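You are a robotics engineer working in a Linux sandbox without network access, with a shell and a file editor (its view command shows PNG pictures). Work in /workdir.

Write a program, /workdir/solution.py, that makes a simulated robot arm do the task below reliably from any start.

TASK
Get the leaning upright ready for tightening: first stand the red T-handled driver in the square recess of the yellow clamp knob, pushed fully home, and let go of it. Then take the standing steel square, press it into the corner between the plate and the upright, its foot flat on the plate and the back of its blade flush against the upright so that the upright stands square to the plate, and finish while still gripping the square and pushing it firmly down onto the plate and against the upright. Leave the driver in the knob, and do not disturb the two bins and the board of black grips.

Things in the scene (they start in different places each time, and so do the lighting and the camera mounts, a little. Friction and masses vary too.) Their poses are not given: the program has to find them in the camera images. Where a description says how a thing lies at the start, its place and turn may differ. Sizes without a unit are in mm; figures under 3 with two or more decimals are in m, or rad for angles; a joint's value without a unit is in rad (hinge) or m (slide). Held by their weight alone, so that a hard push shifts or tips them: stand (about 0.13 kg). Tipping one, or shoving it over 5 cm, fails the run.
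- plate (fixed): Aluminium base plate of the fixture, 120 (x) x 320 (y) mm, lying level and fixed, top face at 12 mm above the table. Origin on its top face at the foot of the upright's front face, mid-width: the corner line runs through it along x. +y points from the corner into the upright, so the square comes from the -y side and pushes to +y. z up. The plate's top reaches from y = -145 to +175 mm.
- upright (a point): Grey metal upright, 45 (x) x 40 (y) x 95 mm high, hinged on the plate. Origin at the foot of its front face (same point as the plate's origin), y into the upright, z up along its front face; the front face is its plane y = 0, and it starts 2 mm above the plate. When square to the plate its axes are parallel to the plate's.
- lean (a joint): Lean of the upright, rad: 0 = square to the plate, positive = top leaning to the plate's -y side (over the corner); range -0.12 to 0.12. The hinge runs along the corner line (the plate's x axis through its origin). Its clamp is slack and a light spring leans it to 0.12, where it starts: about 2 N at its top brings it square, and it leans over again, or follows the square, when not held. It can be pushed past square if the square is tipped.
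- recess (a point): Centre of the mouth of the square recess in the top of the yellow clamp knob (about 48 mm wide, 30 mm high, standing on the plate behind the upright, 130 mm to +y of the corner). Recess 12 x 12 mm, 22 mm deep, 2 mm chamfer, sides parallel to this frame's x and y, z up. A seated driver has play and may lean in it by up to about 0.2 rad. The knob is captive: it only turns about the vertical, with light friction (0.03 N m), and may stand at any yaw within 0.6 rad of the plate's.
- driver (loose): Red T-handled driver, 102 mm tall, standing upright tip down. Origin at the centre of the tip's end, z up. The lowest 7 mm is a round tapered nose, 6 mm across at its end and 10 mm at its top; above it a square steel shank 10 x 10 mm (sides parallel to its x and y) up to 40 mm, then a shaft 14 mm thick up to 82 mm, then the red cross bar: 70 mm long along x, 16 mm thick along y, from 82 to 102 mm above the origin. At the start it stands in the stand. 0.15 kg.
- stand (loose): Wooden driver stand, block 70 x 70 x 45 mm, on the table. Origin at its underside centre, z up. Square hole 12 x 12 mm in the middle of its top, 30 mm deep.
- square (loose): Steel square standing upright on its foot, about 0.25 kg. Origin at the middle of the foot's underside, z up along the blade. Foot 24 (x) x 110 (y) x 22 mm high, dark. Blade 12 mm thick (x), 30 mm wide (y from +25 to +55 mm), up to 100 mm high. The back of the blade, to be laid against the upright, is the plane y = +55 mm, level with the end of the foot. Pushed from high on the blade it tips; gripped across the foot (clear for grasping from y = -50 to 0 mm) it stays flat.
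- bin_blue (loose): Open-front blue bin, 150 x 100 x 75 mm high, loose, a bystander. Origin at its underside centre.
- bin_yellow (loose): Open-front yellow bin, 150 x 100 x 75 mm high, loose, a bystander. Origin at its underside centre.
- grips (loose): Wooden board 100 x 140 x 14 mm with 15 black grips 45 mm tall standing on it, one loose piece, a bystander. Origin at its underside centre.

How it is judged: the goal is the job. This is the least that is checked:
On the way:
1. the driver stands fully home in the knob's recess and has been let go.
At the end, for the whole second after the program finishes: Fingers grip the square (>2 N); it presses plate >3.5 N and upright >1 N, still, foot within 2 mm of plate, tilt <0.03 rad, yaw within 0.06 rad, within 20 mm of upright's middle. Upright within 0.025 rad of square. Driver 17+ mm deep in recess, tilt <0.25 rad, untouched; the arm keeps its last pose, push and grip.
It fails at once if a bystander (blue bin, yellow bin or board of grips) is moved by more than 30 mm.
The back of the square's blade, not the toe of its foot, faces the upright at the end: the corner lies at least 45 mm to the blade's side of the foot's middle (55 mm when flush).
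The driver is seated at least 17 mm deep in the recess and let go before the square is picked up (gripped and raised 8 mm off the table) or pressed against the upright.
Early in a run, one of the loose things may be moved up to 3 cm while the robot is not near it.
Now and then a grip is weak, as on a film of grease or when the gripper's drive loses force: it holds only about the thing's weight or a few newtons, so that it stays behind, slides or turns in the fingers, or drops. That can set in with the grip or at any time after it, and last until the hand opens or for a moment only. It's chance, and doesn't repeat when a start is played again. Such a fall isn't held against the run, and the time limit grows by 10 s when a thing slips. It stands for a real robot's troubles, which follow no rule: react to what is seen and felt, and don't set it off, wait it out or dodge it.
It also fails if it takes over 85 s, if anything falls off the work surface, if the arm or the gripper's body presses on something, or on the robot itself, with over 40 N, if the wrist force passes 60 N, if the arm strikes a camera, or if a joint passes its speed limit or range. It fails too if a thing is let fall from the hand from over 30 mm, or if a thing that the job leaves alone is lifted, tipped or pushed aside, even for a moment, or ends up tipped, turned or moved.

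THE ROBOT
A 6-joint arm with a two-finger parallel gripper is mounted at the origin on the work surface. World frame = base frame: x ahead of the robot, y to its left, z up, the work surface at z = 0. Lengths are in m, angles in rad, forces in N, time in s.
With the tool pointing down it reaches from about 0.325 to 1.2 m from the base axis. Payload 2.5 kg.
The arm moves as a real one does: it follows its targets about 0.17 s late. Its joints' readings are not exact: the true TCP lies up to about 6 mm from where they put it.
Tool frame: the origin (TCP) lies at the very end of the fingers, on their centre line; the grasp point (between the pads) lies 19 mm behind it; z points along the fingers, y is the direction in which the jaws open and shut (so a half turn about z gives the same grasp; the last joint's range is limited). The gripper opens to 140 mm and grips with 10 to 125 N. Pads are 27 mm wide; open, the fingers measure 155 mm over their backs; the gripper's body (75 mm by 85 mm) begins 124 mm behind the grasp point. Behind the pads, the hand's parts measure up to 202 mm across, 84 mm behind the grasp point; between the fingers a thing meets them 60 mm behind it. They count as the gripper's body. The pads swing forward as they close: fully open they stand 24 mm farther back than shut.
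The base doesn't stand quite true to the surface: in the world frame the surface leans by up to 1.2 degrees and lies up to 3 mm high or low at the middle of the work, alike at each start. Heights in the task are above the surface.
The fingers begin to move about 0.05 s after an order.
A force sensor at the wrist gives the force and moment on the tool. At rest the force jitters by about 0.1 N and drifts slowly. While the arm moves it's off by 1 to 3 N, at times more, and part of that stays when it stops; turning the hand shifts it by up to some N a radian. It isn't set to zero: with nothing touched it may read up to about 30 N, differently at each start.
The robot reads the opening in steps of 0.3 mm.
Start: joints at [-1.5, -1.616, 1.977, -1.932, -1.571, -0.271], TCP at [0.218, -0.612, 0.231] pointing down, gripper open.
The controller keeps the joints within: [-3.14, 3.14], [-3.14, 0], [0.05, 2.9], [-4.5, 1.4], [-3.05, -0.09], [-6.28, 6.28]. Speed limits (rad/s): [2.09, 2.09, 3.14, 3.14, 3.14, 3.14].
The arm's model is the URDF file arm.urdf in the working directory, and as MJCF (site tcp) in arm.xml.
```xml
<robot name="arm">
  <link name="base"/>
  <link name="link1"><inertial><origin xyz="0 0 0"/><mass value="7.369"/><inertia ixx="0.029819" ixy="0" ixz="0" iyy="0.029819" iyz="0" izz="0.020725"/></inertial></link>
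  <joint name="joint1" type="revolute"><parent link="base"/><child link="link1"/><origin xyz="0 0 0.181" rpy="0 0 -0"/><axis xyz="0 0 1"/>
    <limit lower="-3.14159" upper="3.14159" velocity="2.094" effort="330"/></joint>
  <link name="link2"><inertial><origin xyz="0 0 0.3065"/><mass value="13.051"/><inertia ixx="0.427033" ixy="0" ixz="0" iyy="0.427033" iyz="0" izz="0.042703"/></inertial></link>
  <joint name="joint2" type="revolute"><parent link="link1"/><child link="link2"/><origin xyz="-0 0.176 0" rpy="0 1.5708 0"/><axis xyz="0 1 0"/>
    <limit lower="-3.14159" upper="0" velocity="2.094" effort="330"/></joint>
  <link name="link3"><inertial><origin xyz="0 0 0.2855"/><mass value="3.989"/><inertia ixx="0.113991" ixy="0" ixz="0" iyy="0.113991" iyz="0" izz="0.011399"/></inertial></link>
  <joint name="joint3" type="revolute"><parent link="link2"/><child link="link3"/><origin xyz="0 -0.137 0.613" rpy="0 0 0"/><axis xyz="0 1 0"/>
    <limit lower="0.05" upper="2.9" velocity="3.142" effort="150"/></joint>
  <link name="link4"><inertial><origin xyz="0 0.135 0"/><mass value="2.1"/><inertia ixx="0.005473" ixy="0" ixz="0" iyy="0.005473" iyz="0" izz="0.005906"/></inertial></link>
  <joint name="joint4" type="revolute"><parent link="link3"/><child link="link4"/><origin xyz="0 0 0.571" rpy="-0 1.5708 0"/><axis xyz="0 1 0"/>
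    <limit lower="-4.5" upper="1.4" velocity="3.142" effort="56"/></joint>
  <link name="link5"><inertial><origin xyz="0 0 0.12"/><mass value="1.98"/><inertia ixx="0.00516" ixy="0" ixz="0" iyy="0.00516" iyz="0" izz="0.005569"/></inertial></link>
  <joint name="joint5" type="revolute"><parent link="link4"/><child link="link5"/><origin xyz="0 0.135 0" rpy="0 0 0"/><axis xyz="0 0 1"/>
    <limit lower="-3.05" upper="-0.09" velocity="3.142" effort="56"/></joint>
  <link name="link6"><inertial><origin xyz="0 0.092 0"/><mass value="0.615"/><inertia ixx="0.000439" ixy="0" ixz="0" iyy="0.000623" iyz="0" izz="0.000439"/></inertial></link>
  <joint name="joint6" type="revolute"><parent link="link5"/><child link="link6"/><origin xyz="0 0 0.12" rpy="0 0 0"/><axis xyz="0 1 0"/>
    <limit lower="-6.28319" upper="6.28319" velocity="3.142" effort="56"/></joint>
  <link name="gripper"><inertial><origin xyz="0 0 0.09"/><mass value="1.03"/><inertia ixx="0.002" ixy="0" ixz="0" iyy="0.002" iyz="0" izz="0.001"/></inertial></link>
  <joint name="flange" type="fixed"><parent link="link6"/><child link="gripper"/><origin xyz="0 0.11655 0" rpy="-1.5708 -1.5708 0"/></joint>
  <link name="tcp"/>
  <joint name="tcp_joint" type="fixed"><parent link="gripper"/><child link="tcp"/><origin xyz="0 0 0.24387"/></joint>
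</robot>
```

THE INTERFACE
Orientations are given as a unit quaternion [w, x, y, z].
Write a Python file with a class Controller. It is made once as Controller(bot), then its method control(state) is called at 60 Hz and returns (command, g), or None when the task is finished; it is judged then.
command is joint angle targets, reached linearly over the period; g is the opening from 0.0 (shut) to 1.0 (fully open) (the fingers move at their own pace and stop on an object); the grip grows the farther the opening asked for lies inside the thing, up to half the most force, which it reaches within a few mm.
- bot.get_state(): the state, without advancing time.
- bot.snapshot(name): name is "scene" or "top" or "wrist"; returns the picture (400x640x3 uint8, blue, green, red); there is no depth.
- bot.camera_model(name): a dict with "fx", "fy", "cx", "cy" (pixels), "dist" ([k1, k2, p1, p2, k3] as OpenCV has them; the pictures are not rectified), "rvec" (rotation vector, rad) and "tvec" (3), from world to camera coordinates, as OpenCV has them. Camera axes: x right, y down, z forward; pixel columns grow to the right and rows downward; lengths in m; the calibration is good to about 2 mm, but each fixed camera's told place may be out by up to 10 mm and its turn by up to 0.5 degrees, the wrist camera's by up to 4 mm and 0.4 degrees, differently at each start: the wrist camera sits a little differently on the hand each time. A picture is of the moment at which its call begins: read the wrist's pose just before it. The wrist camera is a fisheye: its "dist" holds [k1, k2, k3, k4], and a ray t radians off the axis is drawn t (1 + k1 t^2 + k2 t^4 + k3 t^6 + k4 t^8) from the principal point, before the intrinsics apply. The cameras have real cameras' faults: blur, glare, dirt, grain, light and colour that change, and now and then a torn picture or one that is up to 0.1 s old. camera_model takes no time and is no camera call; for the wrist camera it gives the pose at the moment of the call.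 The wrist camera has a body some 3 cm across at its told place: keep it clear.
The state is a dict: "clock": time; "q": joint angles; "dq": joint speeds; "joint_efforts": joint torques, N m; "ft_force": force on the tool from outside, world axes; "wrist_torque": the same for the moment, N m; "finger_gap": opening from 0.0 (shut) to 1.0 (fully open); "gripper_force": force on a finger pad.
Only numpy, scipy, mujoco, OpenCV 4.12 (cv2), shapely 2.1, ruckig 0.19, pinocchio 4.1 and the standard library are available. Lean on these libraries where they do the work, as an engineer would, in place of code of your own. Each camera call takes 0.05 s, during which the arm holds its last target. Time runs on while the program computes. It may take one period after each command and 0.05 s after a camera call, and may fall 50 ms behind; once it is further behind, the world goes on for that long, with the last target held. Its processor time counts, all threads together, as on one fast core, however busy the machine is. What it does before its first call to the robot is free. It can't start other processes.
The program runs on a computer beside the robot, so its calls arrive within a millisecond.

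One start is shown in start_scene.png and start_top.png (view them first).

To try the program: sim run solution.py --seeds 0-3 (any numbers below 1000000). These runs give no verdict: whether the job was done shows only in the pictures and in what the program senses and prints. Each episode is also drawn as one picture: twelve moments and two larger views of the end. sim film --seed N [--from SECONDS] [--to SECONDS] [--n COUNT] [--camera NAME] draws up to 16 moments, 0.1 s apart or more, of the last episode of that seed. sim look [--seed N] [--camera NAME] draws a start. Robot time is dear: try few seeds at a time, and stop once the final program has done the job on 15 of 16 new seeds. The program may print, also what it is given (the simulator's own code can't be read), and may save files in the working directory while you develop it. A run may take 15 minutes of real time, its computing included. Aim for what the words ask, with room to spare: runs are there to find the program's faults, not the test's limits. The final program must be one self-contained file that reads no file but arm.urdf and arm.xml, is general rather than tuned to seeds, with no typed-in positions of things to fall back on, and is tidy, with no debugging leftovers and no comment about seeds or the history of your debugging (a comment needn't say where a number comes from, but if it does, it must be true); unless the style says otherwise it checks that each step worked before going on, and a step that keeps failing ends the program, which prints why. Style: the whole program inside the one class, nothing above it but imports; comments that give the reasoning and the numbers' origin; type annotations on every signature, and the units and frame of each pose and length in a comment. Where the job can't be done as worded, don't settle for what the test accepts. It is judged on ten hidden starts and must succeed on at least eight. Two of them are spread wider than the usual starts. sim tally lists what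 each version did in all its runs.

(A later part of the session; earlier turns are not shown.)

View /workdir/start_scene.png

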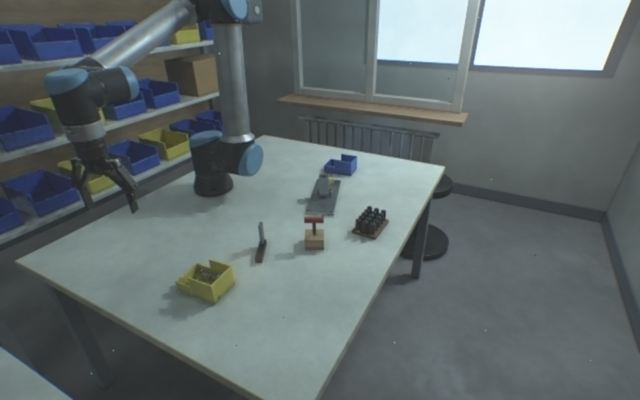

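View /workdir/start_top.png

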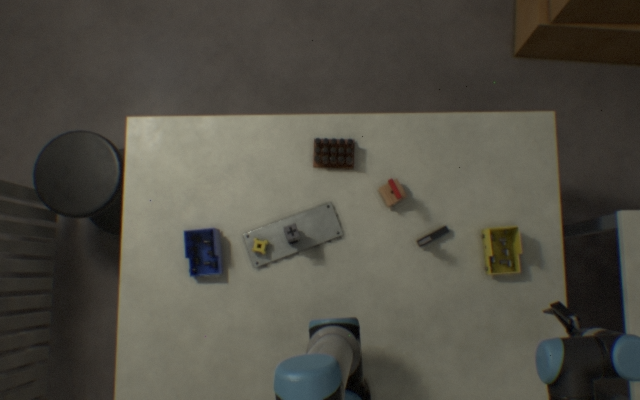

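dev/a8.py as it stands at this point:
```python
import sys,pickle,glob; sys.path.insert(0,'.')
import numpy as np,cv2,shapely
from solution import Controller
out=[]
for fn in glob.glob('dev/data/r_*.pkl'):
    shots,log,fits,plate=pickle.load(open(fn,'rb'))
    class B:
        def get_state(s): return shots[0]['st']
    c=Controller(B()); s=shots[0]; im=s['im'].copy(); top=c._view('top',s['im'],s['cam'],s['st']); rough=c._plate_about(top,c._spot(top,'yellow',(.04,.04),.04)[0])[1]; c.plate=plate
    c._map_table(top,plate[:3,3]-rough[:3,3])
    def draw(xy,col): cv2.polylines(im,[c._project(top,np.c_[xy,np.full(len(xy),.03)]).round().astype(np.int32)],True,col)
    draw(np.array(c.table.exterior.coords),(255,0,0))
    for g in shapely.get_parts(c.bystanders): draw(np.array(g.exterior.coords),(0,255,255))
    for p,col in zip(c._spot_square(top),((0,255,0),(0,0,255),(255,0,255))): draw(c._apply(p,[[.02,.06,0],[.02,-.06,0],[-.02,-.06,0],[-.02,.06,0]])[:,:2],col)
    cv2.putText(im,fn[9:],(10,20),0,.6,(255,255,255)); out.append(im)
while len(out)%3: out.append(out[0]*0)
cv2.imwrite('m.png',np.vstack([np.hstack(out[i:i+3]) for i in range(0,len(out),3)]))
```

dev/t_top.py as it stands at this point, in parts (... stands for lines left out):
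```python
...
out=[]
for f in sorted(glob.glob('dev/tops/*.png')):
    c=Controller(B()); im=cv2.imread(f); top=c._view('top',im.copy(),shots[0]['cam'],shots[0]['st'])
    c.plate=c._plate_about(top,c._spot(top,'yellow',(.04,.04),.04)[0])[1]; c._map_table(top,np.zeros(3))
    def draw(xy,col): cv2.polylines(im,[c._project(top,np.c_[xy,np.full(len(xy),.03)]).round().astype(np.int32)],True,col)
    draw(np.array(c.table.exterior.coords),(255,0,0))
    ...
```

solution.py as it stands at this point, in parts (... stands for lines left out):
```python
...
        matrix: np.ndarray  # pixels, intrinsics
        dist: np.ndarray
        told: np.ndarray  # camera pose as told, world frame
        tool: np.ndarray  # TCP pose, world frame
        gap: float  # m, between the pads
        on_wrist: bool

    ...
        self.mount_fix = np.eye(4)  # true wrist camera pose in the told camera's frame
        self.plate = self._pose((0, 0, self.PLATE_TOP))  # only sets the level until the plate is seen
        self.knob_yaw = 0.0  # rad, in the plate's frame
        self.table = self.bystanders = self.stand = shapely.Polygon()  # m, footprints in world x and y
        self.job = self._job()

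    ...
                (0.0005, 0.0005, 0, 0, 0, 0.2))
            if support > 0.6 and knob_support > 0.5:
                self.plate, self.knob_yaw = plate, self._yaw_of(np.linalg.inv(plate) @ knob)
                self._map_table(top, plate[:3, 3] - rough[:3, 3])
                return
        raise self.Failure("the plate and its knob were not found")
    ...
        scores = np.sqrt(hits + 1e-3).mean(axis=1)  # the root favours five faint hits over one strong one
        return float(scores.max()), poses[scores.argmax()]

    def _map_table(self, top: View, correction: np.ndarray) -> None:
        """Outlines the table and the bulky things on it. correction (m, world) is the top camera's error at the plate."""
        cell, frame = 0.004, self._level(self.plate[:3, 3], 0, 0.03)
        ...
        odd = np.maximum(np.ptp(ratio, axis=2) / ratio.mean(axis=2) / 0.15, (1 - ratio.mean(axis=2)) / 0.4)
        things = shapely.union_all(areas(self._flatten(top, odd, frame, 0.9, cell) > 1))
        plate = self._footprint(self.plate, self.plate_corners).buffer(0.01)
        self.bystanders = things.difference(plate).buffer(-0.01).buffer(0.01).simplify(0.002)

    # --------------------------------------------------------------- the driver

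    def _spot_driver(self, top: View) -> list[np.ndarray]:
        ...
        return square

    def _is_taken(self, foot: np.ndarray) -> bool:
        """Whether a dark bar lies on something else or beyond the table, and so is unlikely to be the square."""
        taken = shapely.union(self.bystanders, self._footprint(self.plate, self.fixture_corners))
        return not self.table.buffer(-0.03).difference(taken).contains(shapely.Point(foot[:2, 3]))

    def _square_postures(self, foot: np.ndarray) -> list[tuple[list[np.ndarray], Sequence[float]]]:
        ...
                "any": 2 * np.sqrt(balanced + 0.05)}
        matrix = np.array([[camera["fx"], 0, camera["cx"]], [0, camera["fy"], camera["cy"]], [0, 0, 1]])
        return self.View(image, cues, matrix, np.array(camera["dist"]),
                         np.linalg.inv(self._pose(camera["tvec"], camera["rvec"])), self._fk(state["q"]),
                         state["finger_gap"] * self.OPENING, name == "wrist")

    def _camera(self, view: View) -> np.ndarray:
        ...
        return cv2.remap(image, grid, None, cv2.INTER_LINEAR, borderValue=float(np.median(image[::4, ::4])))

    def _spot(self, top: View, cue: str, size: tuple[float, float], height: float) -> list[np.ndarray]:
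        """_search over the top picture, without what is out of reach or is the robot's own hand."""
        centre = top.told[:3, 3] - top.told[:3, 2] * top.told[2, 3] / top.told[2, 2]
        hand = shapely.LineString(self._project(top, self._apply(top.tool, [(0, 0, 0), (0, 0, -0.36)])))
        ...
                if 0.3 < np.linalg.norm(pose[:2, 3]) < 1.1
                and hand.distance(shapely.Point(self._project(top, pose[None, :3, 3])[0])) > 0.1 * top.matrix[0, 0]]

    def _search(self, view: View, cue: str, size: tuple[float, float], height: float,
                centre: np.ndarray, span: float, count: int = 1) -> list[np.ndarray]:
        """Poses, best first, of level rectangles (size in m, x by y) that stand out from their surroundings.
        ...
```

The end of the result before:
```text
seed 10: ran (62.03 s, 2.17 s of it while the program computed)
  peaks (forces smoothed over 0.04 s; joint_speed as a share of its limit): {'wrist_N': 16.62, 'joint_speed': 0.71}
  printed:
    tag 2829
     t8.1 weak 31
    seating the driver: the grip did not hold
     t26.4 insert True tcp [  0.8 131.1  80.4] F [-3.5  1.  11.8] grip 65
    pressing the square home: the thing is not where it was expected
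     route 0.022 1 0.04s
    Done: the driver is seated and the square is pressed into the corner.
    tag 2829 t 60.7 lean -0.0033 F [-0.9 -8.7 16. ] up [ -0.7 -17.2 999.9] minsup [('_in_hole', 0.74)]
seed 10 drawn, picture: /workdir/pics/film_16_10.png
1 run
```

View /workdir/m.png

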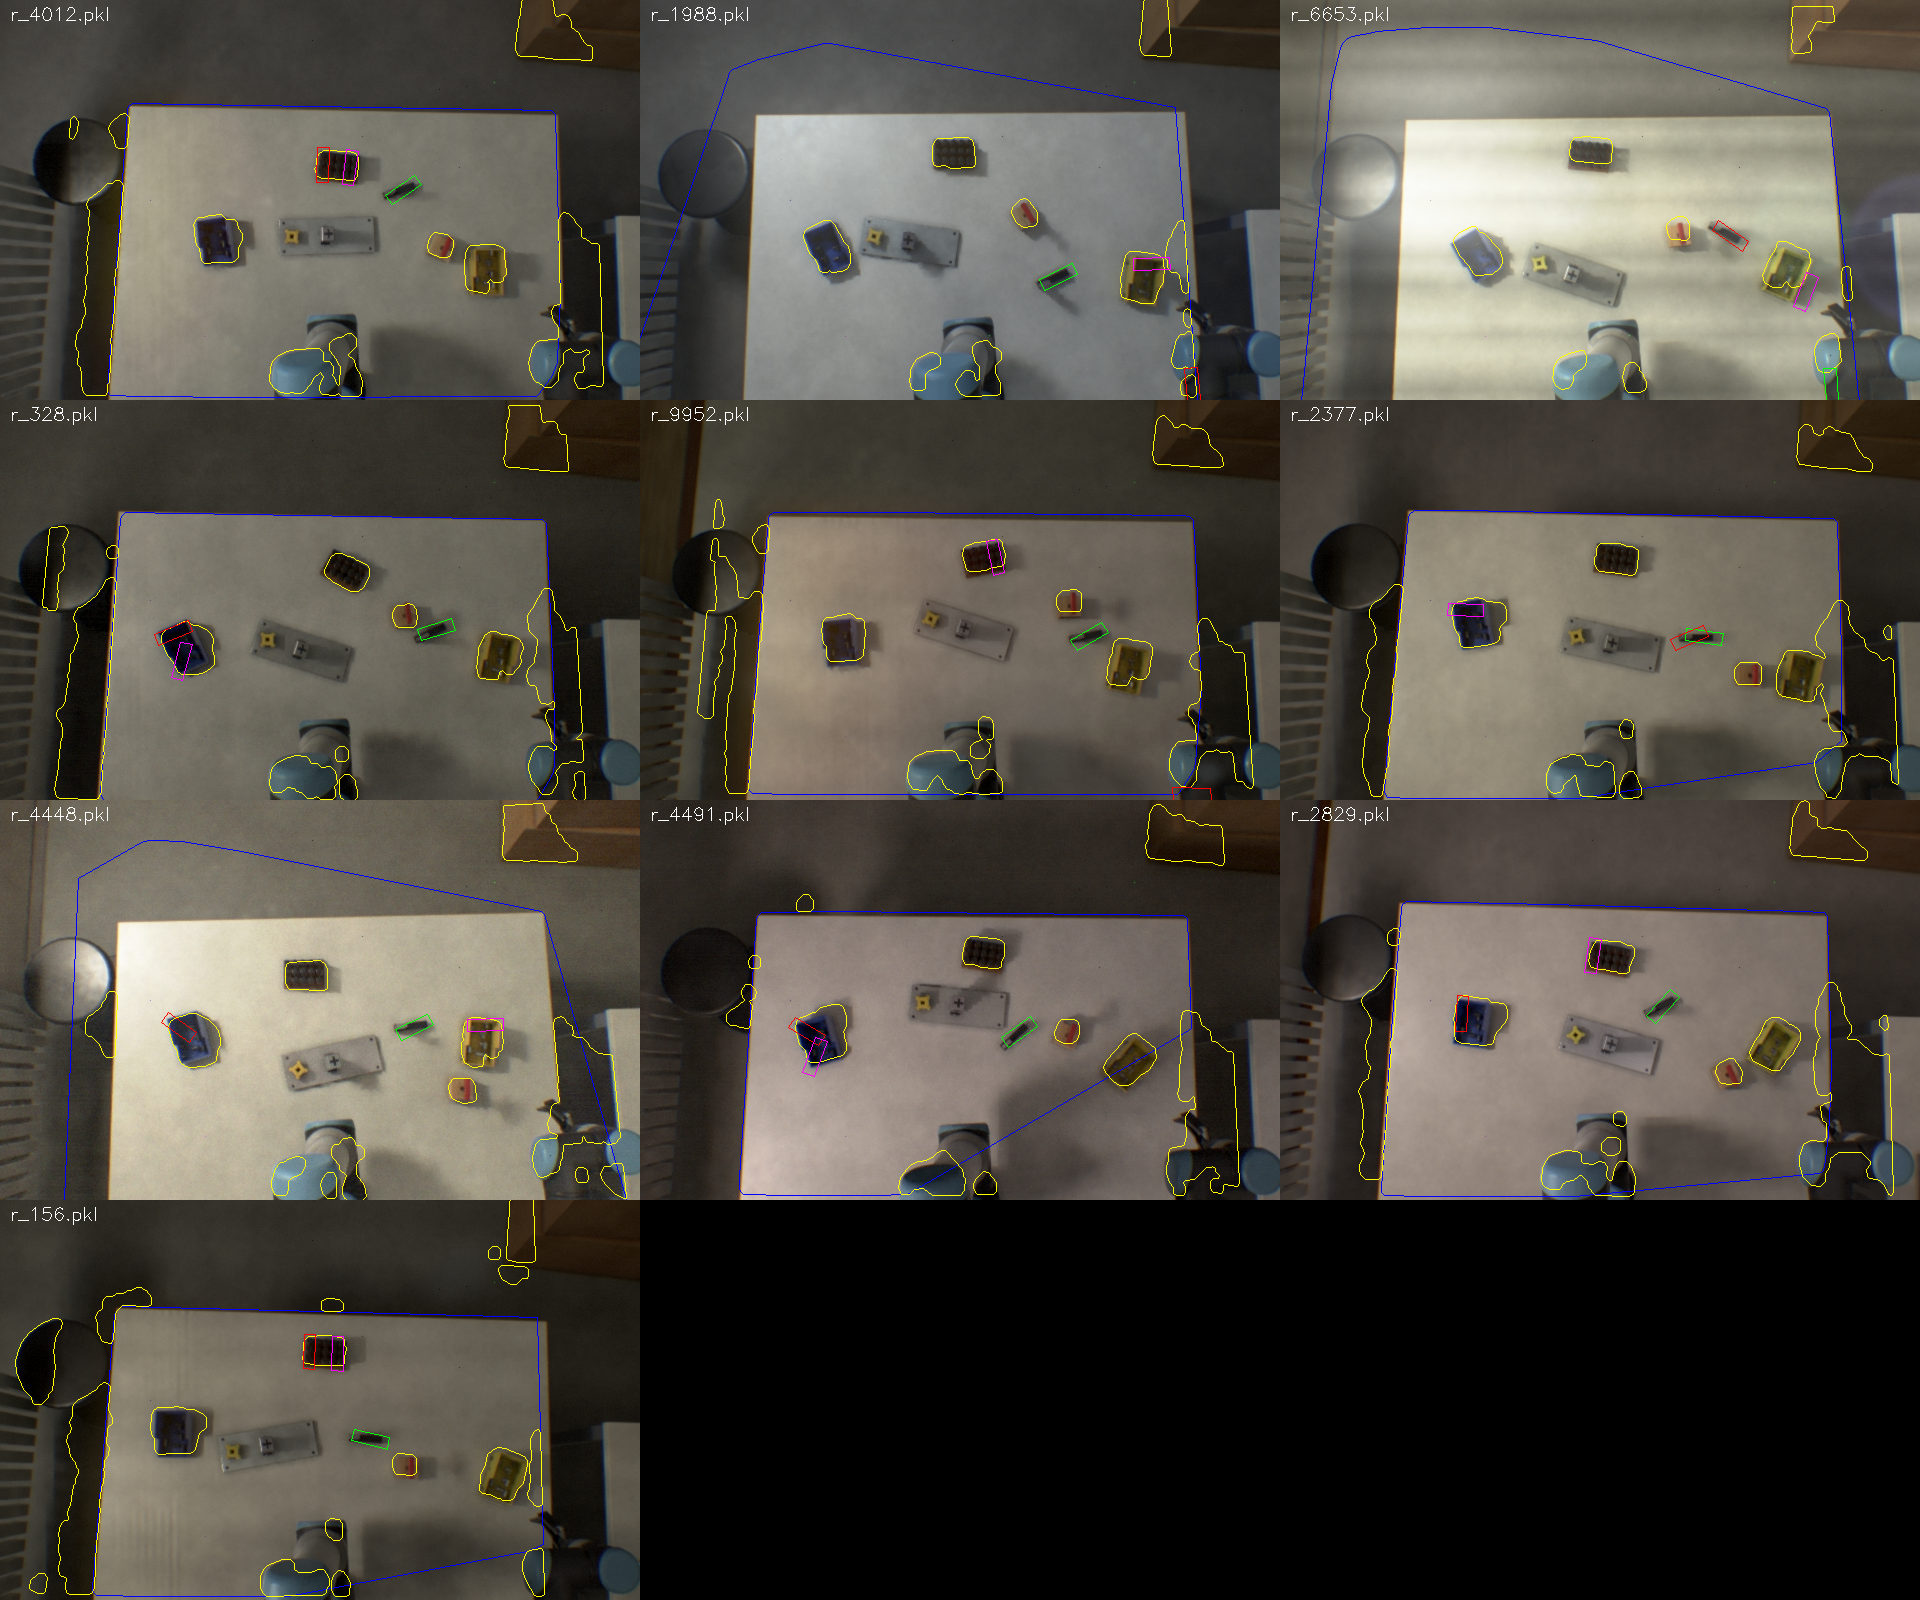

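```bash
cd /workdir; python3 - <<'E'
s=open('solution.py').read()
def rep(a,b,n=1):
    global s
    assert s.count(a)==n,(s.count(a),a); s=s.replace(a,b)
def between(a,b,new):
    global s
    i=s.index(a); j=s.index(b,i); s=s[:i]+new+s[j:]
between("    def _map_table(","    # --------------------------------------------------------------- the driver",'''    def _bulky_things(self, top: View, correction: np.ndarray) -> shapely.Geometry:
        """Footprints (m, world x and y) of the things beside the plate; correction is the top camera's error there."""
        # Things differ from the table around them in colour, or are darker than a shadow makes it.
        small = cv2.resize(top.image, None, fx=0.25, fy=0.25, interpolation=cv2.INTER_AREA)
        around = cv2.resize(cv2.medianBlur(small, 31), top.image.shape[1::-1]).astype(np.float32)
        ratio = (cv2.GaussianBlur(top.image.astype(np.float32), (0, 0), 1) + 8) / (around + 8)
        odd = np.maximum(np.ptp(ratio, axis=2) / ratio.mean(axis=2) / 0.15, (1 - ratio.mean(axis=2)) / 0.4)
        cell, frame = 0.004, self._level(self.plate[:3, 3], 0, 0.03)
        mask = (self._flatten(top, odd, frame, 0.8, cell) > 1).astype(np.uint8)
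        # Only what is 48 mm wide is kept, so the square drops out.
        mask = cv2.morphologyEx(cv2.morphologyEx(mask, cv2.MORPH_CLOSE, self._disc(5)), cv2.MORPH_OPEN, self._disc(12))
        things = [shapely.Polygon((ring[:, 0] - len(mask) // 2) * cell + frame[:2, 3] + correction[:2]).buffer(0)
                  for ring in cv2.findContours(mask, cv2.RETR_EXTERNAL, cv2.CHAIN_APPROX_SIMPLE)[0] if len(ring) > 3]
        plate = self._footprint(self.plate, self.plate_corners).buffer(0.01)
        return shapely.union_all(things).difference(plate).buffer(-0.01).buffer(0.01).simplify(0.002)

''')
rep("self._disc(5)), cv2.MORPH_OPEN","self._disc(3)), cv2.MORPH_OPEN")
rep("self._map_table(top, plate[:3, 3] - rough[:3, 3])","self.bystanders = self._bulky_things(top, plate[:3, 3] - rough[:3, 3])")
rep("self.table = self.bystanders","self.bystanders")
rep("on something else or beyond the table, and","on something else, and")
rep("return not self.table.buffer(-0.03).difference(taken).contains(","return taken.contains(")
between('''        """_search over the top picture''',"    def _search(",'''        """_search over the top picture, without what is out of reach or is the robot itself."""
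        centre = top.told[:3, 3] - top.told[:3, 2] * top.told[2, 3] / top.told[2, 2]
        self._fk(top.q)
        joints = self._apply(np.linalg.inv(top.told), np.vstack([self.data.xpos, top.tool[:3, 3]]))  # m, camera's frame
        # No part of the arm is more than 0.12 m from the line through its joints.
        discs = shapely.buffer(shapely.points(self._pixels(top, joints)), 0.12 * top.matrix[0, 0] / joints[:, 2])
        arm = shapely.union_all(shapely.convex_hull(shapely.union(discs[:-1], discs[1:])))
        return [pose for pose in self._search(top, cue, size, height, centre, 0.7, 20)
                if 0.3 < np.linalg.norm(pose[:2, 3]) < 1.1 and not shapely.contains_xy(arm, self._project(top, pose[None, :3, 3]))[0]]

''')
rep("        tool: np.ndarray  # TCP pose, world frame\n","        q: np.ndarray  # rad, joint angles\n        tool: np.ndarray  # TCP pose, world frame\n")
rep('''camera["rvec"])), self._fk(state["q"]),
                         state''','''camera["rvec"])), np.array(state["q"]),
                         self._fk(state["q"]), state''')
open('solution.py','w').write(s)
E
sed -i 's/c._map_table(top,np.zeros(3))/c.bystanders=c._bulky_things(top,np.zeros(3))/; /c.table.exterior/d' dev/t_top.py
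sed -i 's/c._map_table(top,\(.*\))$/c.bystanders=c._bulky_things(top,\1)/; /c.table.exterior/d' dev/a8.py
python3 dev/a8.py; cp m.png m2.png; python3 dev/t_sq.py 2829 6653 4448 156 4491 2377
```

View /workdir/m.png

View /workdir/m2.png

```text
2829 3 [0.2, 0.23, 0.32, 0.32] None 0.45
2829 6 [0.11, 0.1, 0.3, 0.41] None 0.47
2829 11 [0.3, 0.28, 0.3, 0.29, 0.34, 0.33, 0.5, 0.32] None 0.93
2829 12 [0.29, 0.3, 0.48, 0.27] None 0.41
2829 13 [0.55, 0.52, 0.55, 0.56] None 0.48
2829 14 [0.17, 0.29, 0.08, 0.28] None 0.46
2829 16 [0.93, 0.28] [ 0.6194 -0.1879 -0.0057] 0.24
6653 3 [0.92, 0.45] [ 0.5343 -0.3366 -0.0077] 0.22
6653 8 [0.25, 0.36, 0.41, 0.33] None 0.43
6653 9 [0.08, 0.1, 0.11, 0.24] None 0.43
6653 10 [0.92, 0.44] [ 0.5327 -0.3369 -0.0066] 0.24
4448 3 [0.29, 0.37, 0.16, 0.15] None 0.51
4448 8 [0.2, 0.19, 0.19, 0.15, 0.26, 0.29, 0.26, 0.25] None 0.96
4448 9 [0.79, 0.46] [ 0.578  -0.2567 -0.0077] 0.24
156 3 [0.93, 0.67, 0.11, 0.15] None 0.43
156 8 [0.31, 0.32, 0.24, 0.29, 0.61, 0.33] None 0.66
156 9 [0.96, 0.45] [ 0.5392 -0.1195 -0.0043] 0.25
4491 3 [0.51, 0.45, 0.09, 0.17] None 0.46
4491 8 [0.41, 0.26, 0.52, 0.41] None 0.43
4491 9 [0.99, 0.47] [ 0.5594 -0.1493 -0.0063] 0.25
2377 3 [0.75, 0.56, 0.29, 0.33] None 0.44
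2377 8 [0.41, 0.41, 0.4, 0.24, 0.06, 0.11] None 0.62
2377 9 [1.0, 0.57] [ 0.5161 -0.2695 -0.007 ] 0.24
```

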